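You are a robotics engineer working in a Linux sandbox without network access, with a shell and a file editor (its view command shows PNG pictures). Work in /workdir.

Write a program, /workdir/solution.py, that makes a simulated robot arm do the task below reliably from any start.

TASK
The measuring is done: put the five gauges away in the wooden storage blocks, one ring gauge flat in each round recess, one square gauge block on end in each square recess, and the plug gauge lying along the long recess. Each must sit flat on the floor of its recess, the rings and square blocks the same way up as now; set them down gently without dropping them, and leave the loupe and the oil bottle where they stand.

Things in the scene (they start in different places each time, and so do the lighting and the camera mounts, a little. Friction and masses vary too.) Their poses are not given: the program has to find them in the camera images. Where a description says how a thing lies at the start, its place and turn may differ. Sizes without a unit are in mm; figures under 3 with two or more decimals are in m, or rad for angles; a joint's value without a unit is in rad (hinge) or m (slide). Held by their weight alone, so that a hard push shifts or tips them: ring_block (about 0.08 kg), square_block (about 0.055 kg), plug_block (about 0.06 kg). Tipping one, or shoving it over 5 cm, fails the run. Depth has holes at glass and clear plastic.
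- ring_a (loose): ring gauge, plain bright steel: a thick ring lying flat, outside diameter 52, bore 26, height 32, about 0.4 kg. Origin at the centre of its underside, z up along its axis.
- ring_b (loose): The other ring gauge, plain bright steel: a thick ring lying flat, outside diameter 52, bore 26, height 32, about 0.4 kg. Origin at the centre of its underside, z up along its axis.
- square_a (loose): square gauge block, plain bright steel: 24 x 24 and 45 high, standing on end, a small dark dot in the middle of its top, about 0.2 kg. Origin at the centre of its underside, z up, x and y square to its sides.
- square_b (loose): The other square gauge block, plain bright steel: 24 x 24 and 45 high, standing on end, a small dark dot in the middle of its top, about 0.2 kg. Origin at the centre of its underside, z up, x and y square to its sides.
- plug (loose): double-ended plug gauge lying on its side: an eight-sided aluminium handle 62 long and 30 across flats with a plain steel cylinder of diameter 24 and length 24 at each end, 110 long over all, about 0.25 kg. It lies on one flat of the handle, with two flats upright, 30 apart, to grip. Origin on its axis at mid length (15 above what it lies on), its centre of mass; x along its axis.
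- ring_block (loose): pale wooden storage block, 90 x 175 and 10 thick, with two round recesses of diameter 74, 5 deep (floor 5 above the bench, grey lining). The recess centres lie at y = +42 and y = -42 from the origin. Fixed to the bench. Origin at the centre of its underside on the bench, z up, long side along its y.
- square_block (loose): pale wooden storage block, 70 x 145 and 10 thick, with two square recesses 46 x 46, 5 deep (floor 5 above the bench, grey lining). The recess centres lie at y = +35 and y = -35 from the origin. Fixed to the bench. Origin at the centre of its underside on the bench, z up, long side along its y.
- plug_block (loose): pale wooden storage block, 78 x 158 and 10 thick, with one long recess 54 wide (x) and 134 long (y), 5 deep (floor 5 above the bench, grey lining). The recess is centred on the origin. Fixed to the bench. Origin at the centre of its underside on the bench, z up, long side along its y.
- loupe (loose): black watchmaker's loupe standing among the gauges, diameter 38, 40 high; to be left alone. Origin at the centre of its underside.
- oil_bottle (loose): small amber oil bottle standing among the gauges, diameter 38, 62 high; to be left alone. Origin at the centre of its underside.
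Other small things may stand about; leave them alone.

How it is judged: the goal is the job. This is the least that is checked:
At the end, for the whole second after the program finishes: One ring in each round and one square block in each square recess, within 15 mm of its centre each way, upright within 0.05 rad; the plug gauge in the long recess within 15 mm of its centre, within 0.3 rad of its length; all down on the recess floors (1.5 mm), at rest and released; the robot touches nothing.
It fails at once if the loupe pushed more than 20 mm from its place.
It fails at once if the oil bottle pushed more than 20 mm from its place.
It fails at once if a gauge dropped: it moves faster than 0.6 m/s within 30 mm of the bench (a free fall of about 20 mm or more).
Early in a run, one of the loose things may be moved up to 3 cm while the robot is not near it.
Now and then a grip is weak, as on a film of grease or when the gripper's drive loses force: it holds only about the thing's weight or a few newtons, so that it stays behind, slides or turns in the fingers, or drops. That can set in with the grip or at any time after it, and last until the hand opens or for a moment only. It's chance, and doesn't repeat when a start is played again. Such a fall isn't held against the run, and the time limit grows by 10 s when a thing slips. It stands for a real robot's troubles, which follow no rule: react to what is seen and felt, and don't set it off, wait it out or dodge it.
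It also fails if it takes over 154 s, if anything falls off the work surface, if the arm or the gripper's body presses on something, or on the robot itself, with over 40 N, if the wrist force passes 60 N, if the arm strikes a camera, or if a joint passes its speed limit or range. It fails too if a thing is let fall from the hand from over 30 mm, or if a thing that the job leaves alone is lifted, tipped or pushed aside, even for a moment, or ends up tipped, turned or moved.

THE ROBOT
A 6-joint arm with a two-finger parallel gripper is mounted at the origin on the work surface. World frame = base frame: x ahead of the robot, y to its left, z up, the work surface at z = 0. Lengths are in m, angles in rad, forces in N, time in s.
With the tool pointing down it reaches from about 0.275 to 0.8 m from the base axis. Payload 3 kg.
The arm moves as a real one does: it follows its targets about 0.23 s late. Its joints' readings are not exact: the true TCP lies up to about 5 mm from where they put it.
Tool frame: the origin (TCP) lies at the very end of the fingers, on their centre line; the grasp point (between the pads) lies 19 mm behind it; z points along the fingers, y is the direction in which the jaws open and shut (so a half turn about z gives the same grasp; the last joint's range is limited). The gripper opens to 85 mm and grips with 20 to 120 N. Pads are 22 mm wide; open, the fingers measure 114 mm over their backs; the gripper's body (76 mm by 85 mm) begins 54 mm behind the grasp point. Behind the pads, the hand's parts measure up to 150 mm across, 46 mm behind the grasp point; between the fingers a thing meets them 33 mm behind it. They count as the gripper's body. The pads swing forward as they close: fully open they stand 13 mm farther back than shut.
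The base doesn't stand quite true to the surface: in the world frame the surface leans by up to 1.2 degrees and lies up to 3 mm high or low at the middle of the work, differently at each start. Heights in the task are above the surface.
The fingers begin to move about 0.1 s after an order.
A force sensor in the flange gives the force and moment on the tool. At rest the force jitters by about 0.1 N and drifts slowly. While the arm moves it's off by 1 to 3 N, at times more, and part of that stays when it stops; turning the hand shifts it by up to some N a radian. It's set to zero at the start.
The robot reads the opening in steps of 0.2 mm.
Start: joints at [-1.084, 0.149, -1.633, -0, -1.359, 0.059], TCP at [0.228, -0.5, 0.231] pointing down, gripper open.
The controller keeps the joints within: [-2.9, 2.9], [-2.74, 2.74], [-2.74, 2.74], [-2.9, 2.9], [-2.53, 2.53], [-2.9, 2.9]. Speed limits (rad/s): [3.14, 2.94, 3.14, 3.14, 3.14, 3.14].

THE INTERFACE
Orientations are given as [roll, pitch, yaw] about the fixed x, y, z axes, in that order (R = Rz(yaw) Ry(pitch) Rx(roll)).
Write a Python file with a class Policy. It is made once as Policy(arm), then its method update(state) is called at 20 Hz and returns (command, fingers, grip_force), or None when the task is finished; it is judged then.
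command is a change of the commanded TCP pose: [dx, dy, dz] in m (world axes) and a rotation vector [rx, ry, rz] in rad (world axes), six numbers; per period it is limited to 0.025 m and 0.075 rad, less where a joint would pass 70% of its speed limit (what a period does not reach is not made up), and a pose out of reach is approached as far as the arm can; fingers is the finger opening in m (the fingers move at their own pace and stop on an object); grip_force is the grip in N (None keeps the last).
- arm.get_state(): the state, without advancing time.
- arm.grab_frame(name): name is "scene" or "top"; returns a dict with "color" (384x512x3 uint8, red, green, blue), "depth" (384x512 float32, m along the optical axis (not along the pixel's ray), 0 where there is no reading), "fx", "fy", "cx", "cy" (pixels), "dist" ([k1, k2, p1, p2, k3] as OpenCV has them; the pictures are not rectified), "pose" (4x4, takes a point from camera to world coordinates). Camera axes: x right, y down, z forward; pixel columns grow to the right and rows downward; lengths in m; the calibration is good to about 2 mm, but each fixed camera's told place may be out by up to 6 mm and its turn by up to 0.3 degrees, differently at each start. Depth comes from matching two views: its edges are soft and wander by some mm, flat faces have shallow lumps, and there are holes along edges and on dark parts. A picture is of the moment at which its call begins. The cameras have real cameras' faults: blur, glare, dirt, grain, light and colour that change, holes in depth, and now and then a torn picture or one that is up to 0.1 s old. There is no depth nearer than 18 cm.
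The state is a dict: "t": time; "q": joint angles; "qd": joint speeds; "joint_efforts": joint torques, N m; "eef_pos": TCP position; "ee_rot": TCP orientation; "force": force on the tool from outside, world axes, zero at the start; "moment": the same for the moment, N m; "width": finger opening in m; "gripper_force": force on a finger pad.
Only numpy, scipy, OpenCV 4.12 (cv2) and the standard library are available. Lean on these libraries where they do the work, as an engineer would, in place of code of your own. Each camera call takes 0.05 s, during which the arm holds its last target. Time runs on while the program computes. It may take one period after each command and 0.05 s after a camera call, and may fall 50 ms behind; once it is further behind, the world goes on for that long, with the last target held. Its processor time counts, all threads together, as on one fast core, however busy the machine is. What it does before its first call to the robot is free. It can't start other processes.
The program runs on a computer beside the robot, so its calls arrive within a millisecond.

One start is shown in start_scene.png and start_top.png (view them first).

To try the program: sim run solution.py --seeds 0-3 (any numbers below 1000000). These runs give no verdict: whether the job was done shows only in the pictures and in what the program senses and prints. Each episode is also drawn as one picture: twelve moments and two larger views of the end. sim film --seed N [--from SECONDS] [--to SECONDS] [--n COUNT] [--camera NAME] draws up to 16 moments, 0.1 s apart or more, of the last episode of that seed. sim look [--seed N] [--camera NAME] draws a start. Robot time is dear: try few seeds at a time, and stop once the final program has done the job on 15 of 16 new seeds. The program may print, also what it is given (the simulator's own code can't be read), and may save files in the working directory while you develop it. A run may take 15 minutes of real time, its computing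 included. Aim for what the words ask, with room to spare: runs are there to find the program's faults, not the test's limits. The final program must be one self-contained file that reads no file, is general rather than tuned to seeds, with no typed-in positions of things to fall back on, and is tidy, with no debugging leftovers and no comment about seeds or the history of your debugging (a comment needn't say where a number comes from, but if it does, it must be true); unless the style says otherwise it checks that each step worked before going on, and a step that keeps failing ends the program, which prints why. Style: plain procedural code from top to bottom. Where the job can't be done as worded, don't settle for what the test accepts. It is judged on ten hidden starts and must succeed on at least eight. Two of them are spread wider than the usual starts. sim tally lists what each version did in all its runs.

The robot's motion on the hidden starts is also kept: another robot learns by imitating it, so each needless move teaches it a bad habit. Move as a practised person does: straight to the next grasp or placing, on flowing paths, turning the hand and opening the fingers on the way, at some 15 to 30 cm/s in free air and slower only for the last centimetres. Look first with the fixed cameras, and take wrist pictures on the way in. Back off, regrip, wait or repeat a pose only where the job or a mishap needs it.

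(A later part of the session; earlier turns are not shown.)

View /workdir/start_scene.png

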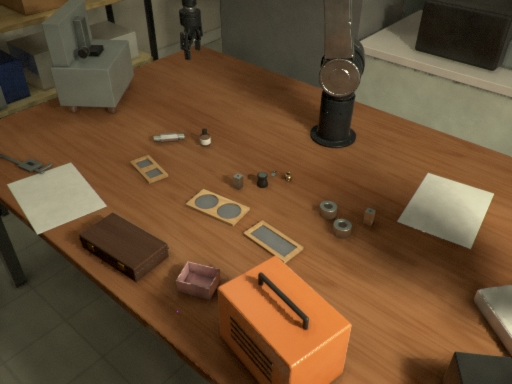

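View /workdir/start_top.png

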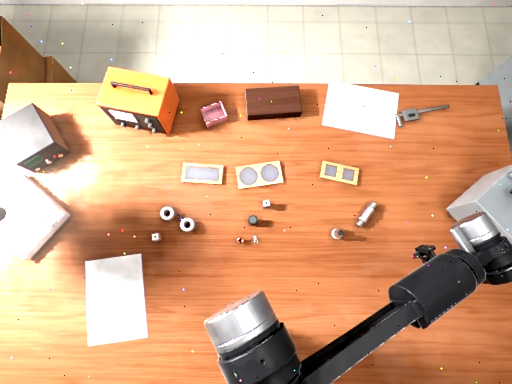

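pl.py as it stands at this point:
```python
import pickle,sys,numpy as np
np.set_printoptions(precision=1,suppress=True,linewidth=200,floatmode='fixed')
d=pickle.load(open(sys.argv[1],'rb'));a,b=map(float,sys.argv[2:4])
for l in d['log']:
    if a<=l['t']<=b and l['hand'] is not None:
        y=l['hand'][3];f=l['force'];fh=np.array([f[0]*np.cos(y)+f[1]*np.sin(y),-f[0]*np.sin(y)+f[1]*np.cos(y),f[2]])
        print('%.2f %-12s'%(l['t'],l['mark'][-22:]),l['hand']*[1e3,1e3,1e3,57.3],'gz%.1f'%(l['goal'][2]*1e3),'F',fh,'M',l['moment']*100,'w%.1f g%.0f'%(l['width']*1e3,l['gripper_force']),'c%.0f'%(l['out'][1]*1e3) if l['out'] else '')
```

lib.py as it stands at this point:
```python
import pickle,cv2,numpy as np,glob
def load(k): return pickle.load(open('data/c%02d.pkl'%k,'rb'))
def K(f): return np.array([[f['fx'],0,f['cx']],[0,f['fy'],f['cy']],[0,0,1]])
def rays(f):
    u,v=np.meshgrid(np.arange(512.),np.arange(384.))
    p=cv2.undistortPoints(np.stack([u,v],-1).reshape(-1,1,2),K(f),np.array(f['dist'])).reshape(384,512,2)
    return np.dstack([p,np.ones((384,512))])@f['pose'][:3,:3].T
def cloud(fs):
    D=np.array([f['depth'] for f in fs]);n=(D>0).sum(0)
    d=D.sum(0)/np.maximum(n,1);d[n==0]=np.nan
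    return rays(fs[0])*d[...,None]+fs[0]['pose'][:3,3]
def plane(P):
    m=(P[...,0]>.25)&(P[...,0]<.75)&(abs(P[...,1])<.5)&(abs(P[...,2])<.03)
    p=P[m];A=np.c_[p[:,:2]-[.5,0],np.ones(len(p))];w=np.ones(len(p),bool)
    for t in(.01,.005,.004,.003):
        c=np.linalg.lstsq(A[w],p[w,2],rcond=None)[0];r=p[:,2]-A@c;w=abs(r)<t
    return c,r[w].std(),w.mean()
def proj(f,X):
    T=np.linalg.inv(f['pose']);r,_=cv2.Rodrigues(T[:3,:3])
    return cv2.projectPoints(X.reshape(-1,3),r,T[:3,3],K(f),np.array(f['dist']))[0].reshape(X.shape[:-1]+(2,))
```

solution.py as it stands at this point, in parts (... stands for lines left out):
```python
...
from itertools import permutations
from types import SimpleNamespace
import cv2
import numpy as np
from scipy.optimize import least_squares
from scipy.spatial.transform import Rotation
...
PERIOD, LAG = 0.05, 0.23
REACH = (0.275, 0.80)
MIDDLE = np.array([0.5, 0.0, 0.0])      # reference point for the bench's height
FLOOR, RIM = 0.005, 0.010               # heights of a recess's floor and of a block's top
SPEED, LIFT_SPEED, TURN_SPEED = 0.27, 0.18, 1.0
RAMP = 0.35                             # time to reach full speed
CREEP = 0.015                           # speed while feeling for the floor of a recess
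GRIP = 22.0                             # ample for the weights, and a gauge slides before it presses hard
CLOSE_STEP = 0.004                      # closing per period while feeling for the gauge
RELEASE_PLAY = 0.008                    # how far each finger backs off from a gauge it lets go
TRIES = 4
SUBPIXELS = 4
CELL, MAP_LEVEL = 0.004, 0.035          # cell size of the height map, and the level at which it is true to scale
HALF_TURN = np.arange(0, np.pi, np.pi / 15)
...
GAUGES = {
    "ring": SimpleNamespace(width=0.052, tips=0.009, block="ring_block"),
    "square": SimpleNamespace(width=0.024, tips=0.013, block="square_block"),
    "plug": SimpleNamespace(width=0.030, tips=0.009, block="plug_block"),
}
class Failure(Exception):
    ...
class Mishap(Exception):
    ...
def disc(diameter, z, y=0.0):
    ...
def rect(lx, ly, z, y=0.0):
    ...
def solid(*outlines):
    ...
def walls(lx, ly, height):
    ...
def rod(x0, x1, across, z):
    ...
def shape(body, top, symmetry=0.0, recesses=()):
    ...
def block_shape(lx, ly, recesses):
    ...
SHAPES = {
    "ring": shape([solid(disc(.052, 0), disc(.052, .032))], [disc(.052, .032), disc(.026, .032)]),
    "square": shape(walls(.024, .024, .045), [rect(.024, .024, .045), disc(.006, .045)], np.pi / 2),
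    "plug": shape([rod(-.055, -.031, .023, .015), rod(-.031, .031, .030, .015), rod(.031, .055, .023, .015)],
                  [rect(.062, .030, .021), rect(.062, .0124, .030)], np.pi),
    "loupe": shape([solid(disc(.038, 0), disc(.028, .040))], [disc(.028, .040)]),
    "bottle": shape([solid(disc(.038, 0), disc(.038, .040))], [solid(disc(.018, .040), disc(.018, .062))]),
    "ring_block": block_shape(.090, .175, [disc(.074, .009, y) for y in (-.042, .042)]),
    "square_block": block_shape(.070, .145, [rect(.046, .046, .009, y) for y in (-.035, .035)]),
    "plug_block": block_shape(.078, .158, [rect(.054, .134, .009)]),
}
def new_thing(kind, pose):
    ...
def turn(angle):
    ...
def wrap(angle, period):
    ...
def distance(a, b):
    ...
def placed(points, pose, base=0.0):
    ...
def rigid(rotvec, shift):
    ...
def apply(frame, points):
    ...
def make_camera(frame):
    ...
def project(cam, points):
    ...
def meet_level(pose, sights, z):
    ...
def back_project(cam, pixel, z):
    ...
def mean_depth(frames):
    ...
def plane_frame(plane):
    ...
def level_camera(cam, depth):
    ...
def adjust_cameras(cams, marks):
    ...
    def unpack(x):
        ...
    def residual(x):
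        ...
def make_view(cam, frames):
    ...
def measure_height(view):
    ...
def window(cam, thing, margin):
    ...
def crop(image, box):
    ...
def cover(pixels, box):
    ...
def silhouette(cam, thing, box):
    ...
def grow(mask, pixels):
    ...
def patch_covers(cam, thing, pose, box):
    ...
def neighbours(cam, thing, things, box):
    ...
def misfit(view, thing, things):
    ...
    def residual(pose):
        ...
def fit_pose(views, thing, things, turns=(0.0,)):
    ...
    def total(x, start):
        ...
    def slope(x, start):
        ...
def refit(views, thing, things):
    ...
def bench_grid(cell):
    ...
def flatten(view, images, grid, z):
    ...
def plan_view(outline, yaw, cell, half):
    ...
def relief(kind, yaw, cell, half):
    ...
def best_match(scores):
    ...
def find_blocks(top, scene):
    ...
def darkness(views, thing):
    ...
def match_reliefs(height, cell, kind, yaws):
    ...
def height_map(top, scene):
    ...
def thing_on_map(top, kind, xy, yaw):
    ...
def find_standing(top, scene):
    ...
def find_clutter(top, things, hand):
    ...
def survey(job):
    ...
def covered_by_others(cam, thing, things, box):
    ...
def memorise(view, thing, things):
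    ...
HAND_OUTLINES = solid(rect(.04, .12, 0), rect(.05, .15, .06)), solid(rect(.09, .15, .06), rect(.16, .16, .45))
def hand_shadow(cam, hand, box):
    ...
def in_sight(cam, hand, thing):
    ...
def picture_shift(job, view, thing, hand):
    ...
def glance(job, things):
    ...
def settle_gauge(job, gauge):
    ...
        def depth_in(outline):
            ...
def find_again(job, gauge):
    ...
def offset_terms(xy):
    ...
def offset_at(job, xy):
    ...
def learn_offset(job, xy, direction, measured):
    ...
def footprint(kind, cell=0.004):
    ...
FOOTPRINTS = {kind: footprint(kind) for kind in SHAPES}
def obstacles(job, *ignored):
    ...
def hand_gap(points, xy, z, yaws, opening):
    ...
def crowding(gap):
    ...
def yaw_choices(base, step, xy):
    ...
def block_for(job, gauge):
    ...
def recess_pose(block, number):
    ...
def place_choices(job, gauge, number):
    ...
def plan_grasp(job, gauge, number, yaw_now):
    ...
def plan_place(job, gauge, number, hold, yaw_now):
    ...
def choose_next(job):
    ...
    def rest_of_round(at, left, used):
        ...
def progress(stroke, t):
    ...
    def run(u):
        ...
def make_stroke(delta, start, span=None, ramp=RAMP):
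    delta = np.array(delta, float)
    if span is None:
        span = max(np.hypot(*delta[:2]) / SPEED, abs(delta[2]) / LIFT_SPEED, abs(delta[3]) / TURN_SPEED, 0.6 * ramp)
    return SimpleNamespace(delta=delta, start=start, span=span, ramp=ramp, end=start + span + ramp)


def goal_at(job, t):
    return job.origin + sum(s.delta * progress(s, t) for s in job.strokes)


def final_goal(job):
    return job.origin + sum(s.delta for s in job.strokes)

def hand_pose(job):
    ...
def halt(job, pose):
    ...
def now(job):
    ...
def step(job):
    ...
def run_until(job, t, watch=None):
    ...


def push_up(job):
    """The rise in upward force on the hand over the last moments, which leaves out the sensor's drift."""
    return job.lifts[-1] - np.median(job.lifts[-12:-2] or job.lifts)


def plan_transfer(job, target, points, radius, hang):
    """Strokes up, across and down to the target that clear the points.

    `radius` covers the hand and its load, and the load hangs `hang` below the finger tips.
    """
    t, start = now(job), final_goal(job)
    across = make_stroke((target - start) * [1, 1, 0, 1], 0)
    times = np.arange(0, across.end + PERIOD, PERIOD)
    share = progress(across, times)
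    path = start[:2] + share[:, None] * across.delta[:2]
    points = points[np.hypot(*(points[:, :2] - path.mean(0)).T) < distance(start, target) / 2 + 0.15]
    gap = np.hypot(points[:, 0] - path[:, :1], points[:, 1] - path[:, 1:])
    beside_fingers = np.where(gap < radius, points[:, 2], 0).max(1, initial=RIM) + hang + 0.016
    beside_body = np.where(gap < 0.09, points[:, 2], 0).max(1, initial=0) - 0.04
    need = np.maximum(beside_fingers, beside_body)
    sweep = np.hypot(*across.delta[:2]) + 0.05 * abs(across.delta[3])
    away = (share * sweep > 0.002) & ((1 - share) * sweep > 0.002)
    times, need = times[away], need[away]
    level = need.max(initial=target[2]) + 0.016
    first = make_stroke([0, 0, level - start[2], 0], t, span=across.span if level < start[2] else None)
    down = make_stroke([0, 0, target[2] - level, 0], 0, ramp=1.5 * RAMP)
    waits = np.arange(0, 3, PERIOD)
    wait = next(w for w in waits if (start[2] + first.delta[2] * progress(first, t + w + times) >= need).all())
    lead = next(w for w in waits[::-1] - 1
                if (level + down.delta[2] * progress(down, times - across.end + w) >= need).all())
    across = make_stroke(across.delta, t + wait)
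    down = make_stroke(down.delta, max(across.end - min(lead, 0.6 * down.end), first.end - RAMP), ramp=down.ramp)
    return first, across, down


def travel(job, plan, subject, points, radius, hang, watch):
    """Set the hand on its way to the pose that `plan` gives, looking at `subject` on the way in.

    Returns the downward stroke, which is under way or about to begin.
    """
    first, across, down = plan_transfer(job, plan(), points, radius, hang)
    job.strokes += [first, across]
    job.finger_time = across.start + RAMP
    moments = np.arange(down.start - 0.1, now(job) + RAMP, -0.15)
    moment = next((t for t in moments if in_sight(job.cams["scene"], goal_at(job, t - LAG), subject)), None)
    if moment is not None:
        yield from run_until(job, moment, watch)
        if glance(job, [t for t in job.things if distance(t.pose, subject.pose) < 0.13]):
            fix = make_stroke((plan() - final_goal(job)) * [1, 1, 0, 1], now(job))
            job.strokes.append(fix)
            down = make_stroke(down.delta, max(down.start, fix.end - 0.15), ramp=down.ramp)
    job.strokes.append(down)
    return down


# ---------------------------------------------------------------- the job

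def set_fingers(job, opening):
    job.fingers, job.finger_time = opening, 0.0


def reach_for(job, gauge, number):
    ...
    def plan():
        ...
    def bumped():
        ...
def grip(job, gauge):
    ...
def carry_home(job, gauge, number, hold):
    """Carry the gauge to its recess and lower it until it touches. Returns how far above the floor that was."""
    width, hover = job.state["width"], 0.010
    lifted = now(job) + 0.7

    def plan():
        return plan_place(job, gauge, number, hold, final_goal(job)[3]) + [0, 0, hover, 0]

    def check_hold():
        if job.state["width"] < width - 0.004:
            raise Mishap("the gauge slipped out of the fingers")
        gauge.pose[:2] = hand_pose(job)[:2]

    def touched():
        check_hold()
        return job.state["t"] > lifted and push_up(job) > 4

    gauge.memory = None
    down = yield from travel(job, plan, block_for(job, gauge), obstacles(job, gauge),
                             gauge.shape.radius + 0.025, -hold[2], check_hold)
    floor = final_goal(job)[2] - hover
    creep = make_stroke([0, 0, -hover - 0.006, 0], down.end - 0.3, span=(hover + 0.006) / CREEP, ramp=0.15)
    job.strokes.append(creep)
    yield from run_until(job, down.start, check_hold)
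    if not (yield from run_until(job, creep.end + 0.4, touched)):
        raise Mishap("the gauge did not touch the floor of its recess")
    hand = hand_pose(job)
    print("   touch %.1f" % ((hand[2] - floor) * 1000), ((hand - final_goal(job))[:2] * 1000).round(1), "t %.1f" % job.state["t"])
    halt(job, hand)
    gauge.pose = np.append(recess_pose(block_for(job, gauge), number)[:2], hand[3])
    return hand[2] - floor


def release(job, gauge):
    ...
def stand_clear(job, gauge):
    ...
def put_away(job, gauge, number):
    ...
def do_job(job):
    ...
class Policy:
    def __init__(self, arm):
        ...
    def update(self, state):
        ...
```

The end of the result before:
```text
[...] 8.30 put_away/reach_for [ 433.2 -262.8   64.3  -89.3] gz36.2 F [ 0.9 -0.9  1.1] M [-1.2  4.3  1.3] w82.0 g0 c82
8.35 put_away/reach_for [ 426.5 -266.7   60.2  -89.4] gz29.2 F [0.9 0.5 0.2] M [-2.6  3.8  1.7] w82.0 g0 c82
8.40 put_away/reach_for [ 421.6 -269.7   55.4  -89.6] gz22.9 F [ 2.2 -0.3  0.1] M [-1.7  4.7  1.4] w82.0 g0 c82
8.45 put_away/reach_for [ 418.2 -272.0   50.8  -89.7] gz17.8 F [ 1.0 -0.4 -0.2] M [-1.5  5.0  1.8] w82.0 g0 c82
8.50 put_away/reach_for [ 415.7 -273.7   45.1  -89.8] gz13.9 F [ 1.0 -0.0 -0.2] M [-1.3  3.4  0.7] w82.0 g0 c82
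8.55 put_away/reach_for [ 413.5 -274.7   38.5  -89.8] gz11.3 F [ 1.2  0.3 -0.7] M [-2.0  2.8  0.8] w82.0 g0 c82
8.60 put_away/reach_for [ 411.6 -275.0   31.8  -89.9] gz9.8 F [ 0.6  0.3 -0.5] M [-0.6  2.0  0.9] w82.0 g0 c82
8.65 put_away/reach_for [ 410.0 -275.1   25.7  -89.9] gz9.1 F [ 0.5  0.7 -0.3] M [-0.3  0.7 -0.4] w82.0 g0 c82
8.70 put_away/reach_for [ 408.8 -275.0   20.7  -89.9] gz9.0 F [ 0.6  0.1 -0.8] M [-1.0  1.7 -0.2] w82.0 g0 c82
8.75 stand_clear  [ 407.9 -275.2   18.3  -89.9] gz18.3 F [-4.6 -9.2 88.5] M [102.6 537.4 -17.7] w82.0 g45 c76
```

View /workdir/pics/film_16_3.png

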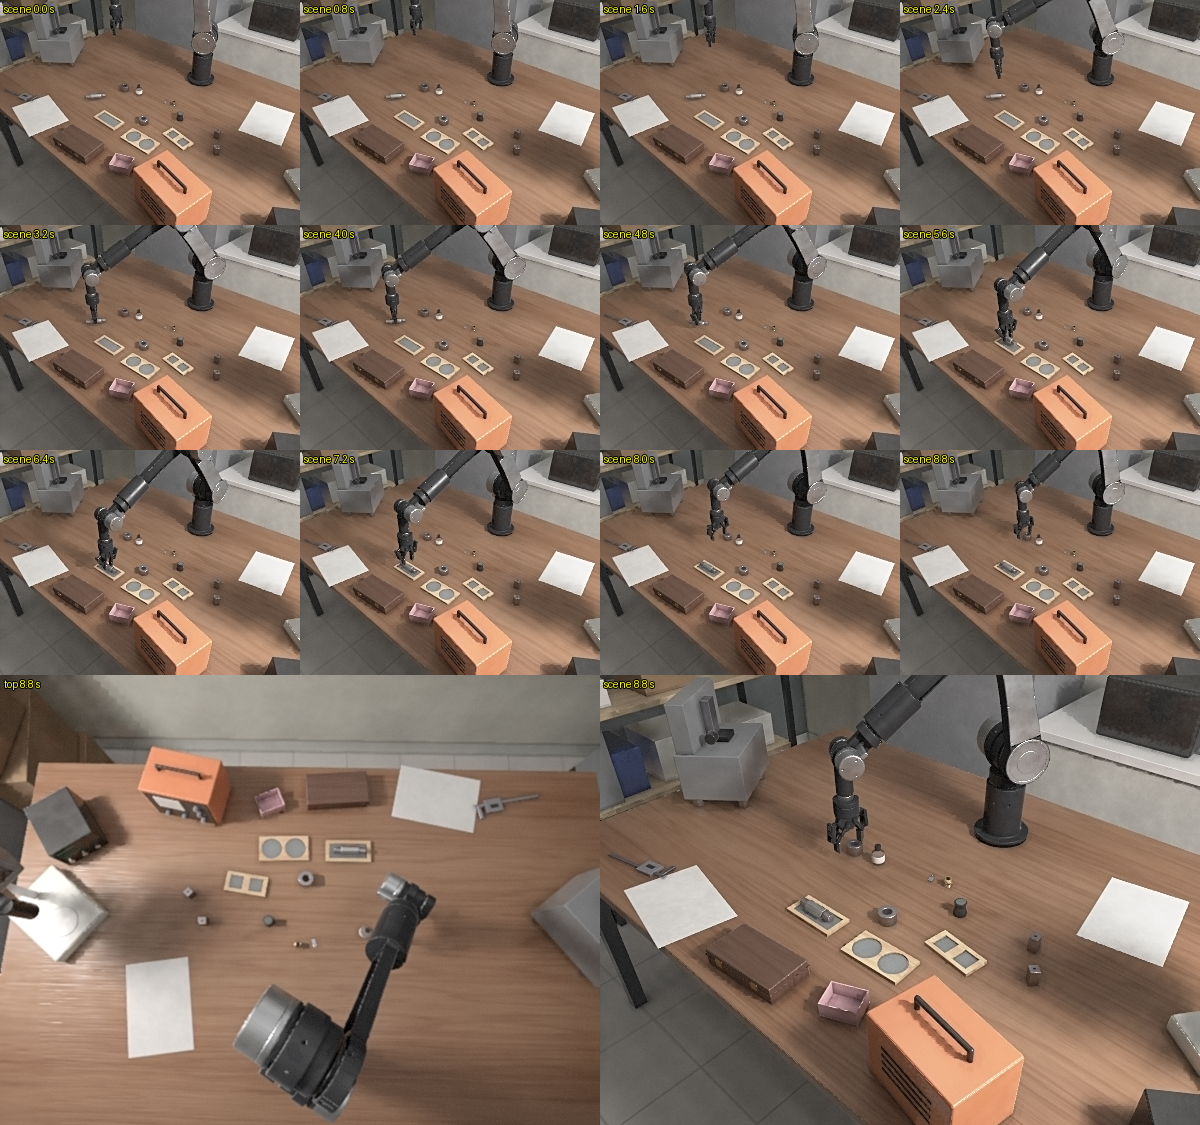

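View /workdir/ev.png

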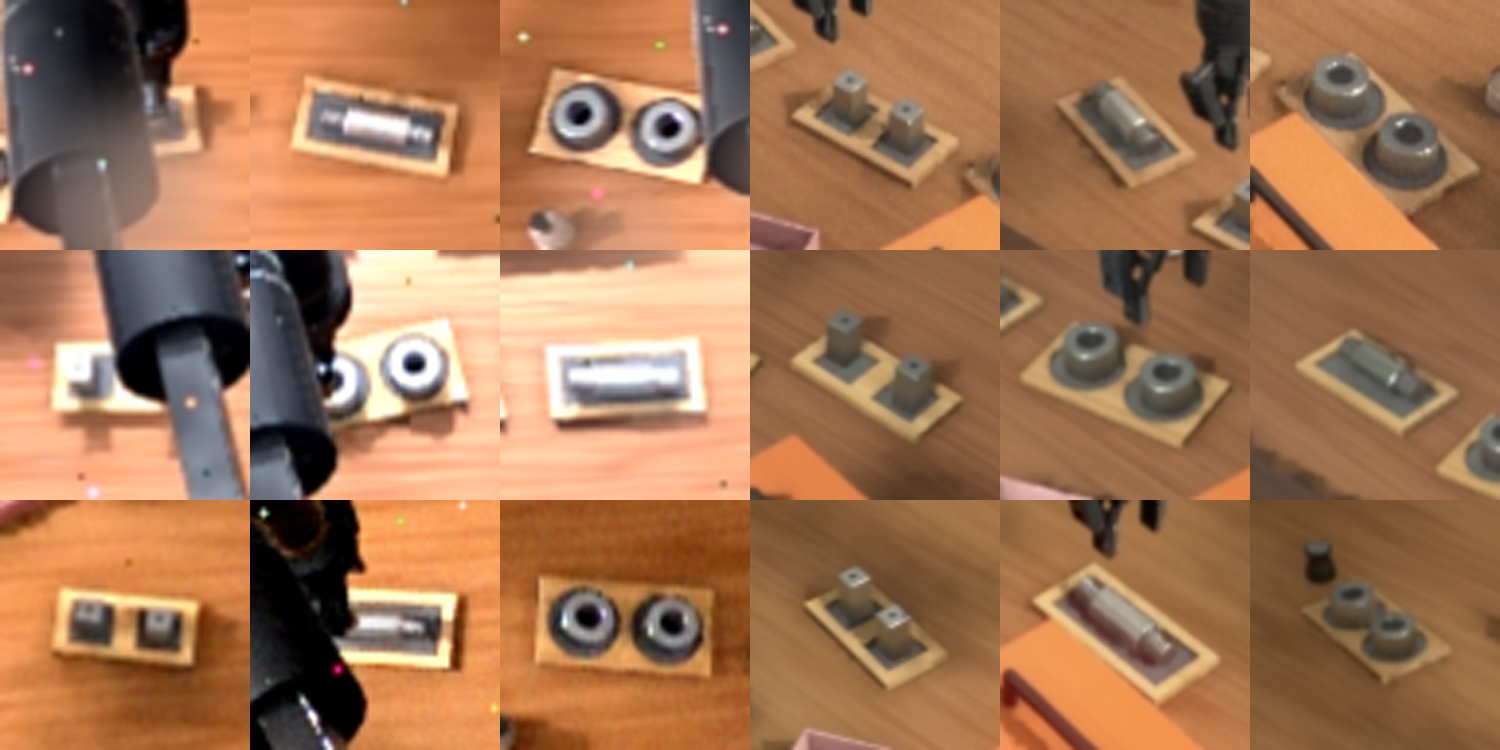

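```bash
cd /workdir; python3 - <<'E'
s=open('solution.py').read()
def sub(a,b,new):
    global s
    i=s.index(a); j=s.index(b,i) if b else len(s)
    s=s[:i]+new+s[j:]
s=s.replace("GRIP = 22.0 ","GRIP = 20.0 ")
s=s.replace("def plan_transfer(job, target, points, radius, hang):","def plan_transfer(job, target, points, radius, hang, lowest=0.0):")
s=s.replace("level = need.max(initial=target[2]) + 0.016","level = max(need.max(initial=target[2]) + 0.016, lowest)")
s=s.replace('''def goal_at(job, t):
    return job.origin + sum(s.delta * progress(s, t) for s in job.strokes)''','''def goal_at(job, t, planned=()):
    return job.origin + sum(s.delta * progress(s, t) for s in [*job.strokes, *planned])''')
sub('def travel','# ---------------------------------------------------------------- the job','''def last_look(job, strokes, subject, hang):
    """The best time to look at the subject: with the hand close, out of the way and still able to stop."""
    down = strokes[-1]
    early = np.arange(down.start - 0.1, now(job), -0.1)
    late = np.arange(down.start, down.end, PERIOD)
    for t in [*early[:5], *late]:
        hand = goal_at(job, t - LAG, strokes)
        if t >= down.start and goal_at(job, t + 2 * PERIOD, strokes)[2] < subject.shape.height + hang + 0.015:
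            break
        if in_sight(job.cams["scene"], hand, subject):
            return t
    return None


def travel(job, plan, subject, points, radius, hang, watch):
    """Set the hand on its way to the pose that `plan` gives, checking `subject` on the way in.

    The path arches higher if the hand would otherwise hide the subject. Returns the downward stroke.
    """
    target = plan()
    for lowest in (0.0, 0.10, 0.125):
        first, across, down = strokes = plan_transfer(job, target, points, radius, hang, lowest)
        moment = last_look(job, strokes, subject, hang)
        if moment is not None:
            break
    print("   travel", subject.kind, lowest, moment and round(moment - down.start, 2))
    job.strokes += strokes
    job.finger_time = across.start + RAMP
    yield from run_until(job, moment or down.start, watch)
    if glance(job, [t for t in job.things if distance(t.pose, subject.pose) < 0.13]):
        job.strokes.pop()
        fix = make_stroke((plan() - final_goal(job)) * [1, 1, 0, 1], now(job))
        down = make_stroke(down.delta, max(down.start, fix.end - 0.15), ramp=down.ramp)
        job.strokes += [fix, down]
    return down


''')
open('solution.py','w').write(s)
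t=s.replace('''width, hover = job.state["width"], 0.010''','''width, hover = job.state["width"], -0.002''')
open('press.py','w').write(t+open('dbg_tail.py').read())
E
sim run press.py --seeds 3-4
```

```text
seed 3: ran (35.11 s, 0.61 s of it while the program computed)
  peaks (forces smoothed over 0.04 s; joint_speed as a share of its limit): {'wrist_N': 38.19, 'joint_speed': 0.47}
  printed:
       travel plug 0.0 -0.1
    plug t 3.8 aside -2.1 w 29.5 [0. 0.] [0.61 0.79 0.  ] [ 0.    0.    0.01 -0.   -0.02  0.   -0.   -0.01  0.    0.23  0.03]
       travel plug_block 0.0 -0.1
       touch 0.3 [ 1.2 -1.1] t 5.8
       travel ring 0.125 0.3
    the ring has moved [ 4 -2] 7.2667
    ring t 9.6 aside 2.1 w 51.7 [1.2 1.3] [1. 0. 0.] [ 0.    0.01 -0.01 -0.    0.   -0.01 -0.   -0.   -0.01 -0.08  0.22]
       travel ring_block 0.0 -0.1
       touch 1.6 [-1.5 -1.1] t 12.3
       travel ring 0.125 0.3
    ring t 14.9 aside -2.1 w 51.3 [-0.6  2.3] [1. 0. 0.] [-0.    0.    0.01  0.01 -0.   -0.01 -0.02 -0.01 -0.01  0.27 -0.11]
       travel ring_block 0.0 -0.1
       touch 0.7 [-0.4 -1.5] t 16.6
       travel square 0.0 -0.1
    square t 19.7 aside 0.0 w 23.7 [0.4 2.3] [0.99 0.11 0.  ] [ 0.   -0.   -0.    0.    0.01  0.01  0.    0.01 -0.    0.03  0.15]
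       travel square_block 0.0 -0.1
    square gauge: the gauge slipped out of the fingers 20.4667
    find again square 0.7347215 [0.416 0.358] 0.045624733
       travel square 0.0 -0.1
    square t 25.5 aside 0.0 w 23.7 [0.3 2.3] [0.99 0.14 0.  ] [ 0.    0.01  0.   -0.01 -0.   -0.01 -0.    0.01  0.    0.03  0.19]
       travel square_block 0.0 -0.1
       touch -0.2 [-0.7  0.1] t 27.1
       travel square 0.0 -0.1
    square t 30.0 aside 0.0 w 23.7 [-0.1  2.1] [0.72 0.69 0.  ] [-0.   -0.01  0.    0.    0.    0.02  0.01  0.01  0.03  0.03  0.22]
       travel square_block 0.0 -0.1
       touch -1.3 [0.2 0.2] t 32.1
    LOG /workdir/logs/20569512.pkl
seed 4: stopped at 45.30 s: the program stopped with an error, or used up its computing time (45.3 s, 0.5 s of it while the program computed)
  peaks (forces smoothed over 0.04 s; joint_speed as a share of its limit): {'wrist_N': 36.91, 'joint_speed': 0.41}
  printed:
    Traceback (most recent call last):
      File "/workdir/press.py", line 1052, in update
        pickle.dump(dict(log=s.log,frames=s.spy.frames,end=end,job={k:v for k,v in vars(j).items() if k!='arm'}),open(name,'wb'))
        ~~~~~~~~~~~^^^^^^^^^^^^^^^^^^^^^^^^^^^^^^^^^^^^^^^^^^^^^^^^^^^^^^^^^^^^^^^^^^^^^^^^^^^^^^^^^^^^^^^^^^^^^^^^^^^^^^^^^^^^^^
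    OSError: [Errno 27] File too large
       travel square 0.0 -0.1
    square t 4.0 aside 0.0 w 23.7 [0. 0.] [-0.47  0.88  0.  ] [ 0.   -0.   -0.01  0.    0.01  0.    0.01  0.01  0.02  0.02 -0.21]
       travel square_block 0.0 -0.1
    square gauge: the gauge slipped out of the fingers 4.7
    find again square 0.8252903 [ 0.376 -0.378] 0.043619692
       travel ring 0.0 -0.1
    ring t 10.2 aside 0.0 w 50.9 [-0.1  0.4] [-0.5   0.87  0.  ] [-0.    0.    0.   -0.01  0.    0.01  0.01  0.01  0.03  0.03 -0.01]
       travel ring_block 0.0 -0.1
    ring gauge: the gauge slipped out of the fingers 10.8
    find again ring 0.9614504 [0.324 0.374] 0.008961455
       travel ring 0.0 -0.1
    ring t 15.4 aside 0.0 w 50.2 [-0.2  0.4] [-0.5   0.87  0.  ] [ 0.02  0.    0.   -0.01 -0.01 -0.01 -0.01 -0.01  0.    0.01 -0.23]
       travel ring_block 0.0 -0.1
    the ring_block has moved [5 1] 18.25
       touch 0.7 [ 0.6 -0.5] t 19.8
       travel square 0.0 -0.1
    square t 22.3 aside 0.0 w 23.7 [-0.3  0.5] [-0.44  0.9   0.  ] [ 0.   -0.    0.01 -0.    0.   -0.   -0.   -0.    0.02 -0.01 -0.08]
       travel square_block 0.0 -0.1
       touch -0.5 [ 2.1 -1.3] t 25.1
       travel plug 0.0 -0.1
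    plug t 28.0 aside 0.0 w 29.5 [-0.2  0.5] [-0.68  0.73  0.  ] [-0.   -0.01  0.    0.    0.01 -0.02 -0.01  0.01 -0.01  0.04  0.05]
       travel plug_block 0.0 -0.1
       touch 0.4 [-2.1  2.4] t 29.8
       travel ring 0.0 -0.1
    ring gauge: the fingers bumped into something 29.95
    find again ring 0.93234277 [0.568 0.386] 0.01271989
       travel ring 0.0 -0.1
    ring t 35.4 aside 0.0 w 50.2 [-0.6  0.4] [-1.  0.  0.] [-0.01  0.    0.    0.   -0.01 -0.01  0.    0.   -0.    0.    0.37]
       travel ring_block 0.0 -0.1
       touch -0.1 [ 1.9 -0. ] t 38.9
       travel square 0.1 0.3
    square t 41.5 aside 0.0 w 23.7 [-1.1  0.4] [-0.66  0.75  0.  ] [-0.01  0.    0.    0.01 -0.01 -0.02 -0.01 -0.   -0.01  0.03 -0.14]
       travel square_block 0.0 -0.1
       touch -0.4 [ 1.5 -1.5] t 43.6
seed 3 drawn, picture: /workdir/pics/film_18_3.png
seed 4 drawn, picture: /workdir/pics/film_18_4.png
2 run
```

```bash
cd /workdir; python3 pl.py logs/20569512.pkl 19.5 20.8 | cut -c1-160; python3 pl.py logs/20569512.pkl 0 40 | grep -B3 -A1 release | cut -c1-160; ls -la logs; sim tally
```

View /workdir/pics/film_18_4.png

```text
19.52 put_away/grip [402.7 361.8  14.0 -83.4] gz13.0 F [ 0.9 -0.0 -0.1] M [ 0.5  1.2 -0.8] w34.3 g0 c22
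19.57 put_away/grip [402.7 361.8  13.9 -83.4] gz13.0 F [ 0.7 -0.1 -0.4] M [ 0.2  2.4 -0.8] w30.3 g0 c18
19.62 put_away/grip [402.7 361.8  13.8 -83.4] gz13.0 F [0.8 0.3 0.3] M [-1.5 -0.9  0.9] w26.3 g0 c0
19.67 put_away/grip [402.8 361.8  13.9 -83.4] gz13.0 F [0.2 0.1 9.5] M [ 22.1 -10.4   1.5] w23.7 g22 c0
19.72 away/carry_home/travel [402.8 361.8  13.9 -83.4] gz13.0 F [-0.4  0.4  7.2] M [22.6  0.4  1.8] w23.7 g21 c0
19.77 away/carry_home/travel [402.8 361.8  13.9 -83.4] gz13.2 F [-0.3  0.2  6.8] M [20.7 -1.4  3.0] w23.7 g21 c0
19.82 away/carry_home/travel [402.8 361.8  13.9 -83.4] gz14.3 F [-0.4 -0.1  6.7] M [21.3  0.5 -0.6] w23.7 g21 c0
19.87 away/carry_home/travel [402.8 361.8  13.8 -83.4] gz16.9 F [ 0.7  0.7 -0.4] M [-1.0 -5.5  0.5] w23.7 g20 c0
19.92 away/carry_home/travel [402.8 361.8  13.8 -83.4] gz21.4 F [0.6 0.7 0.4] M [ 0.8 -8.3  0.2] w23.7 g20 c0
19.97 away/carry_home/travel [402.8 361.8  13.8 -83.4] gz27.8 F [0.5 0.3 0.6] M [ 1.7 -6.0  1.9] w23.7 g20 c0
20.02 away/carry_home/travel [402.8 361.8  13.8 -83.4] gz35.4 F [-0.3  1.6 -0.2] M [  9.0 -12.1   0.2] w23.7 g20 c0
20.07 away/carry_home/travel [402.1 361.0  14.7 -83.4] gz42.8 F [ 0.2  0.8 -3.2] M [ 5.8 -5.9  0.7] w23.7 g20 c0
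20.12 away/carry_home/travel [400.9 359.8  17.6 -83.4] gz48.7 F [ 1.2 -0.1 -3.7] M [ 3.0 -1.9  0.2] w23.7 g19 c0
20.17 away/carry_home/travel [400.0 358.7  22.4 -83.4] gz52.8 F [ 0.6  0.1 -2.9] M [ 1.8 -0.9  0.2] w23.5 g20 c0
20.22 away/carry_home/travel [399.5 358.0  28.1 -83.4] gz55.0 F [ 0.4 -0.7 -3.7] M [0.4 4.7 0.4] w23.5 g20 c0
20.27 away/carry_home/travel [400.7 358.0  34.5 -83.5] gz55.8 F [ 0.5 -1.3 -2.7] M [ 3.1 14.1  1.1] w23.3 g20 c0
20.32 away/carry_home/travel [404.6 357.3  40.9 -83.9] gz55.9 F [-1.0 -1.6 -2.5] M [ 7.5 12.4  1.5] w23.1 g20 c0
20.37 put_away/carry_home [410.9 355.0  46.3 -84.4] gz55.9 F [-0.8 -1.0 -2.0] M [10.4 11.5  0.4] w22.0 g19 c0
20.47 stand_clear  [428.2 346.3  54.4 -86.0] gz54.4 F [ 1.4  0.1 -0.4] M [-0.1 -0.4 -0.6] w6.4 g0 c48
20.52 stand_clear  [436.8 341.6  57.8 -86.9] gz54.6 F [ 0.6 -0.6  0.3] M [ 1.5  2.0 -0.3] w0.4 g0 c48
20.57 stand_clear  [444.6 336.8  59.8 -87.6] gz55.7 F [1.4 1.9 0.1] M [-3.6 -6.2 -1.1] w0.0 g0 c48
20.62 stand_clear  [449.2 333.6  60.2 -88.1] gz58.3 F [ 1.8  2.0 -0.2] M [ -7.7 -11.7   0.4] w5.9 g0 c48
20.67 stand_clear  [449.4 332.9  59.6 -88.2] gz62.8 F [ 0.4 -1.3 -1.8] M [ 3.7  8.8 -0.2] w13.4 g0 c48
20.72 stand_clear  [448.3 333.9  59.6 -88.0] gz69.2 F [ 0.7 -0.1 -0.2] M [ 1.8 -3.4  0.1] w20.8 g0 c48
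20.77 stand_clear  [444.8 334.9  59.3 -87.6] gz77.1 F [ 0.3 -0.0 -2.0] M [ 4.9 -2.5  0.5] w28.2 g0 c48
5.67 put_away/carry_home [ 667.3 -128.1   22.2  -88.8] gz9.4 F [ 0.7 -0.1 -2.4] M [ 1.6  1.0 -0.1] w29.5 g20 c0
5.72 put_away/carry_home [ 667.4 -127.9   19.0  -88.9] gz9.0 F [ 0.1  0.5 -2.6] M [ 1.4 -0.6  0.3] w29.5 g20 c0
5.77 put_away/carry_home [ 667.4 -127.7   16.5  -89.0] gz8.9 F [ 0.7  0.1 -2.6] M [-1.0  0.7  0.0] w29.5 g20 c0
5.82 put_away/release [ 667.7 -127.7   15.2  -89.0] gz15.2 F [ 0.2 -2.8 23.4] M [28.6 77.2  3.2] w29.5 g23 c45
5.87 put_away/release [ 667.9 -127.7   15.2  -89.0] gz15.2 F [-0.9 -4.0 21.2] M [46.3 87.6  3.5] w29.5 g23 c45
5.97 _away/reach_for/travel [ 668.0 -127.7   14.8  -89.1] gz15.2 F [0.6 1.3 0.7] M [-2.8 -4.7  1.3] w35.4 g0 c45
--
12.12 put_away/carry_home [671.6  57.9  26.7 -88.7] gz10.4 F [ 0.2  0.7 -5.1] M [ 0.4 -2.9  1.0] w51.7 g22 c0
12.17 put_away/carry_home [672.3  58.4  22.2 -88.7] gz9.7 F [ 1.0  0.7 -5.7] M [ 1.6 -0.6  0.3] w51.7 g22 c0
12.22 put_away/carry_home [672.9  58.8  18.6 -88.7] gz9.2 F [ 0.9 -0.6 -5.6] M [-0.1 -0.8  0.1] w51.7 g22 c0
12.27 put_away/release [673.6  58.9  16.6 -88.6] gz16.6 F [ 1.6 -8.3 30.0] M [ -6.2 128.8   6.5] w51.7 g25 c68
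12.32 put_away/release [675.0  59.0  16.8 -88.6] gz16.6 F [ 1.5 -4.3 16.2] M [-7.4 70.4  4.5] w51.7 g24 c68
12.42 _away/reach_for/travel [676.7  59.3  16.5 -88.6] gz16.6 F [ 0.9  0.6 -0.0] M [ 0.0 -1.8 -0.8] w57.5 g0 c68
--
16.42 put_away/carry_home [670.1 140.4  23.0 -88.8] gz9.8 F [ 0.9 -1.0 -3.5] M [-1.8 -0.6  0.3] w51.1 g22 c0
16.47 put_away/carry_home [670.4 141.4  19.2 -88.8] gz9.3 F [ 0.6 -0.0 -4.4] M [-0.4 -1.5  0.3] w51.1 g22 c0
16.52 put_away/carry_home [670.7 142.0  16.4 -88.7] gz9.1 F [ 0.4 -0.2 -4.3] M [ 1.9  0.9 -0.4] w51.1 g22 c0
16.57 put_away/release [671.5 142.2  15.8 -88.7] gz15.8 F [ 2.3 -9.1 28.7] M [-17.0 147.6  -2.4] w51.1 g24 c67
16.62 put_away/release [672.8 142.6  16.0 -88.6] gz15.8 F [ 1.9 -3.6 15.4] M [-20.6  67.2  -1.6] w51.1 g23 c67
16.72 _away/reach_for/travel [673.8 142.9  15.7 -88.6] gz15.8 F [1.3 0.6 0.2] M [-0.1 -1.1 -0.4] w57.0 g0 c67
--
26.98 put_away/carry_home [544.5 264.4  25.6 -98.8] gz14.6 F [ 1.2  0.5 -3.1] M [-1.1 -0.1  0.0] w23.7 g20 c0
27.02 put_away/carry_home [545.0 264.2  22.7 -98.9] gz13.9 F [ 0.9  0.5 -3.4] M [-1.1  0.7 -0.4] w23.7 g20 c0
27.07 put_away/carry_home [545.4 264.1  20.4 -98.9] gz13.6 F [ 1.4 -0.0 -2.8] M [-1.3  1.0  0.1] w23.7 g20 c0
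27.12 put_away/release [546.0 264.2  19.3 -98.9] gz19.3 F [ 4.2 -5.3 33.7] M [-33.9 114.2   2.3] w23.7 g24 c40
27.18 put_away/release [547.0 264.5  19.4 -99.0] gz19.3 F [ 4.0 -2.4 16.4] M [-30.7  67.8   1.9] w23.7 g22 c40
27.27 _away/reach_for/travel [548.1 265.0  19.2 -99.0] gz19.3 F [0.7 0.4 1.0] M [ 2.0 -4.8  0.1] w29.7 g0 c40
--
31.93 put_away/carry_home [535.3 195.4  23.8 -98.7] gz13.4 F [ 0.5  0.4 -3.9] M [-0.2  1.1  0.5] w23.7 g22 c0
31.98 put_away/carry_home [535.4 195.0  20.8 -98.8] gz13.2 F [ 0.4  0.9 -2.7] M [-0.8 -0.0  0.6] w23.7 g22 c0
32.02 put_away/carry_home [535.5 194.7  18.7 -98.9] gz13.2 F [ 0.5  0.4 -2.4] M [-1.1  0.2 -1.2] w23.7 g22 c0
32.08 put_away/release [535.8 194.6  17.9 -98.9] gz17.9 F [ 0.9 -4.6 37.8] M [26.7 88.3  5.3] w23.7 g27 c40
32.12 put_away/release [535.9 194.6  17.9 -98.9] gz17.9 F [ 2.3 -7.0 38.4] M [ 17.5 135.7   5.1] w23.7 g27 c40
32.23              [536.1 194.7  17.2 -98.9] gz17.9 F [0.5 1.1 1.4] M [ 3.4 -5.2  1.4] w29.7 g0 c40
total 322000
drwxr-xr-x 2 agent agent     4096 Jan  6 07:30 .
drwxr-xr-x 5 agent agent     4096 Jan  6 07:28 ..
-rw-r--r-- 1 agent agent 37113831 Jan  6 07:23 20220594.pkl
-rw-r--r-- 1 agent agent 49430204 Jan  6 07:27 20425349.pkl
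-rw-r--r-- 1 agent agent 48065472 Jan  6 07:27 20430332.pkl
-rw-r--r-- 1 agent agent 61849116 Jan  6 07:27 20432756.pkl
-rw-r--r-- 1 agent agent 64614712 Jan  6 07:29 20569512.pkl
-rw-r--r-- 1 agent agent 67108864 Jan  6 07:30 20601938.pkl
-rw-r--r-- 1 agent agent   117841 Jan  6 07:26 hard1019.pkl
-rw-r--r-- 1 agent agent   378563 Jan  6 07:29 hard1027.pkl
-rw-r--r-- 1 agent agent   413719 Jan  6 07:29 hard1028.pkl
-rw-r--r-- 1 agent agent   611784 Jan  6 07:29 hard1029.pkl
version 1, cap.py: 10 runs, on seeds 0-9; peak wrist force 0 N, highest fall 0 mm, largest shift of a thing to be left alone 0 mm
version 2, dbg.py: 2 runs, on seeds 0-1; peak wrist force 61 N, highest fall 0 mm, largest shift of a thing to be left alone 0 mm
version 3, dbg.py: 4 runs, on seeds 0-3; peak wrist force 65 N, highest fall 0 mm, largest shift of a thing to be left alone 0 mm
version 4, press.py: 2 runs, on seeds 3-4; peak wrist force 38 N, highest fall 0 mm, largest shift of a thing to be left alone 0 mm
The program as it stands hasn't run.
```

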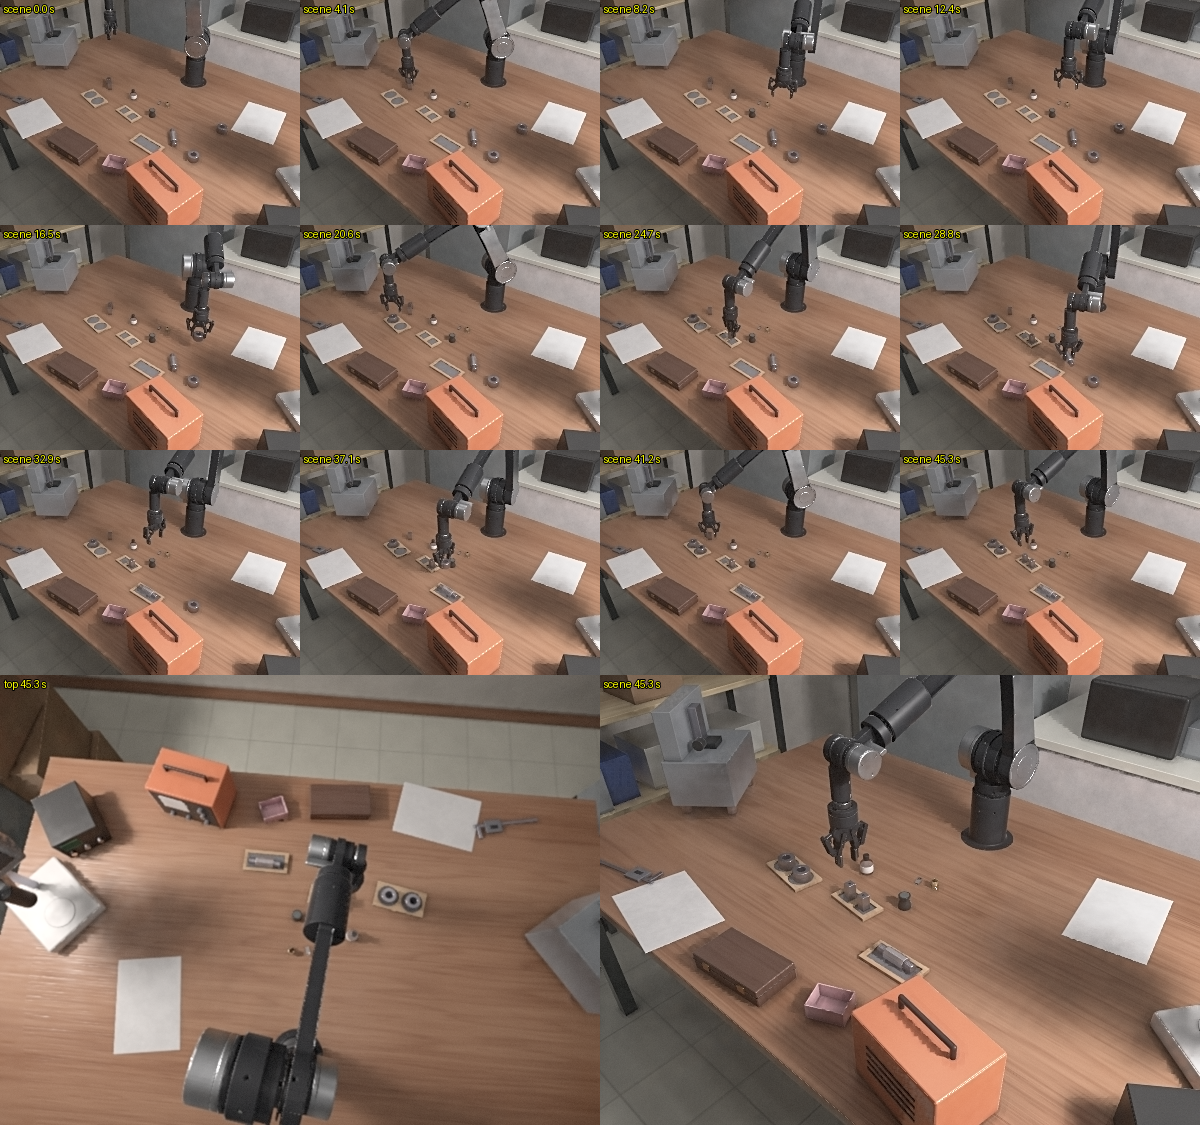

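```bash
cd /workdir; rm logs/20601938.pkl logs/hard*; cat > t6.py <<'E'
from solution import *
import lib,pickle,glob
np.set_printoptions(precision=2,suppress=True,linewidth=150)
class A:
    def __init__(s,d):s.d=d;s.i=0
    def grab_frame(s,n):s.i+=1;return s.d[n][s.i%6]
def dot(view,g):
    p=project(view.cam,placed(solid(np.array([[0,0,.045]]),rect(.012,.012,.045),placed(rect(.012,.012,.045),(0,0,np.pi/4))),g.pose,g.base)).astype(np.float32)
    b=cv2.remap(view.tones[...,2],p[None],None,cv2.INTER_LINEAR)[0]
    return np.median(b[1:])-b[0]
def top(view,g):
    box=window(view.cam,g,1);h=crop(view.height,box)[silhouette(view.cam,g,box)>.5]
    return (np.nanpercentile(h,85)-g.base)/g.shape.height
for k in range(10):
    d=lib.load(k);j=SimpleNamespace(arm=A(d),cams={},state=d['state']);survey(j)
    V=[make_view(j.cams[n],d[n][:c]) for n,c in(('top',6),('scene',3))];v1=make_view(j.cams['scene'],d['scene'][:1])
    print(k,[np.array([dot(v,g) for v in V]) for g in j.things if g.kind=='square'],np.array([top(v1,g) for g in j.things if g.kind in GAUGES]))
for f in sorted(glob.glob('logs/2*.pkl')):
    d=pickle.load(open(f,'rb'));j=SimpleNamespace(**d['job']);v1=make_view(j.cams['scene'],d['end']['scene'][:1])
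    print(np.array([top(v1,g) for g in j.things if g.kind in GAUGES]))
E
OMP_NUM_THREADS=1 python3 t6.py
```

```text
0 [array([0.25, 0.1 ], dtype=float32), array([0.23, 0.15], dtype=float32)] [0.95 0.92 0.86 0.62 0.68]
1 [array([0.18, 0.06], dtype=float32), array([0.18, 0.16], dtype=float32)] [0.9  0.99 0.73 0.73 0.84]
2 [array([0.23, 0.15], dtype=float32), array([0.3 , 0.11], dtype=float32)] [0.73 0.7  0.79 0.87 0.68]
3 [array([0.31, 0.2 ], dtype=float32), array([0.18, 0.22], dtype=float32)] [0.83 0.78 0.86 0.82 0.72]
4 [array([0.32, 0.06], dtype=float32), array([0.2 , 0.03], dtype=float32)] [0.89 0.81 0.99 0.72 0.71]
5 [array([0.26, 0.13], dtype=float32), array([0.22, 0.09], dtype=float32)] [0.94 0.79 0.95 0.67 0.58]
6 [array([0.29, 0.06], dtype=float32), array([0.43, 0.15], dtype=float32)] [0.83 1.   0.7  0.67 0.82]
7 [array([0.39, 0.14], dtype=float32), array([0.32, 0.11], dtype=float32)] [0.79 0.79 0.96 0.84 0.77]
8 [array([ 0.41, -0.01], dtype=float32), array([0.33, 0.1 ], dtype=float32)] [0.69 0.78 0.94 0.59 0.63]
9 [array([0.25, 0.08], dtype=float32), array([-0.  ,  0.11], dtype=float32)] [0.92 0.77 0.93 0.72 0.7 ]
[0.8  0.89 0.83 0.83 0.85]
[0.88 0.81 0.82 0.72 0.79]
[0.84 0.9  0.92 0.81 0.82]
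[0.86 0.81 0.82 0.73 0.76]
[0.93 0.77 0.85 0.91 0.77]
```

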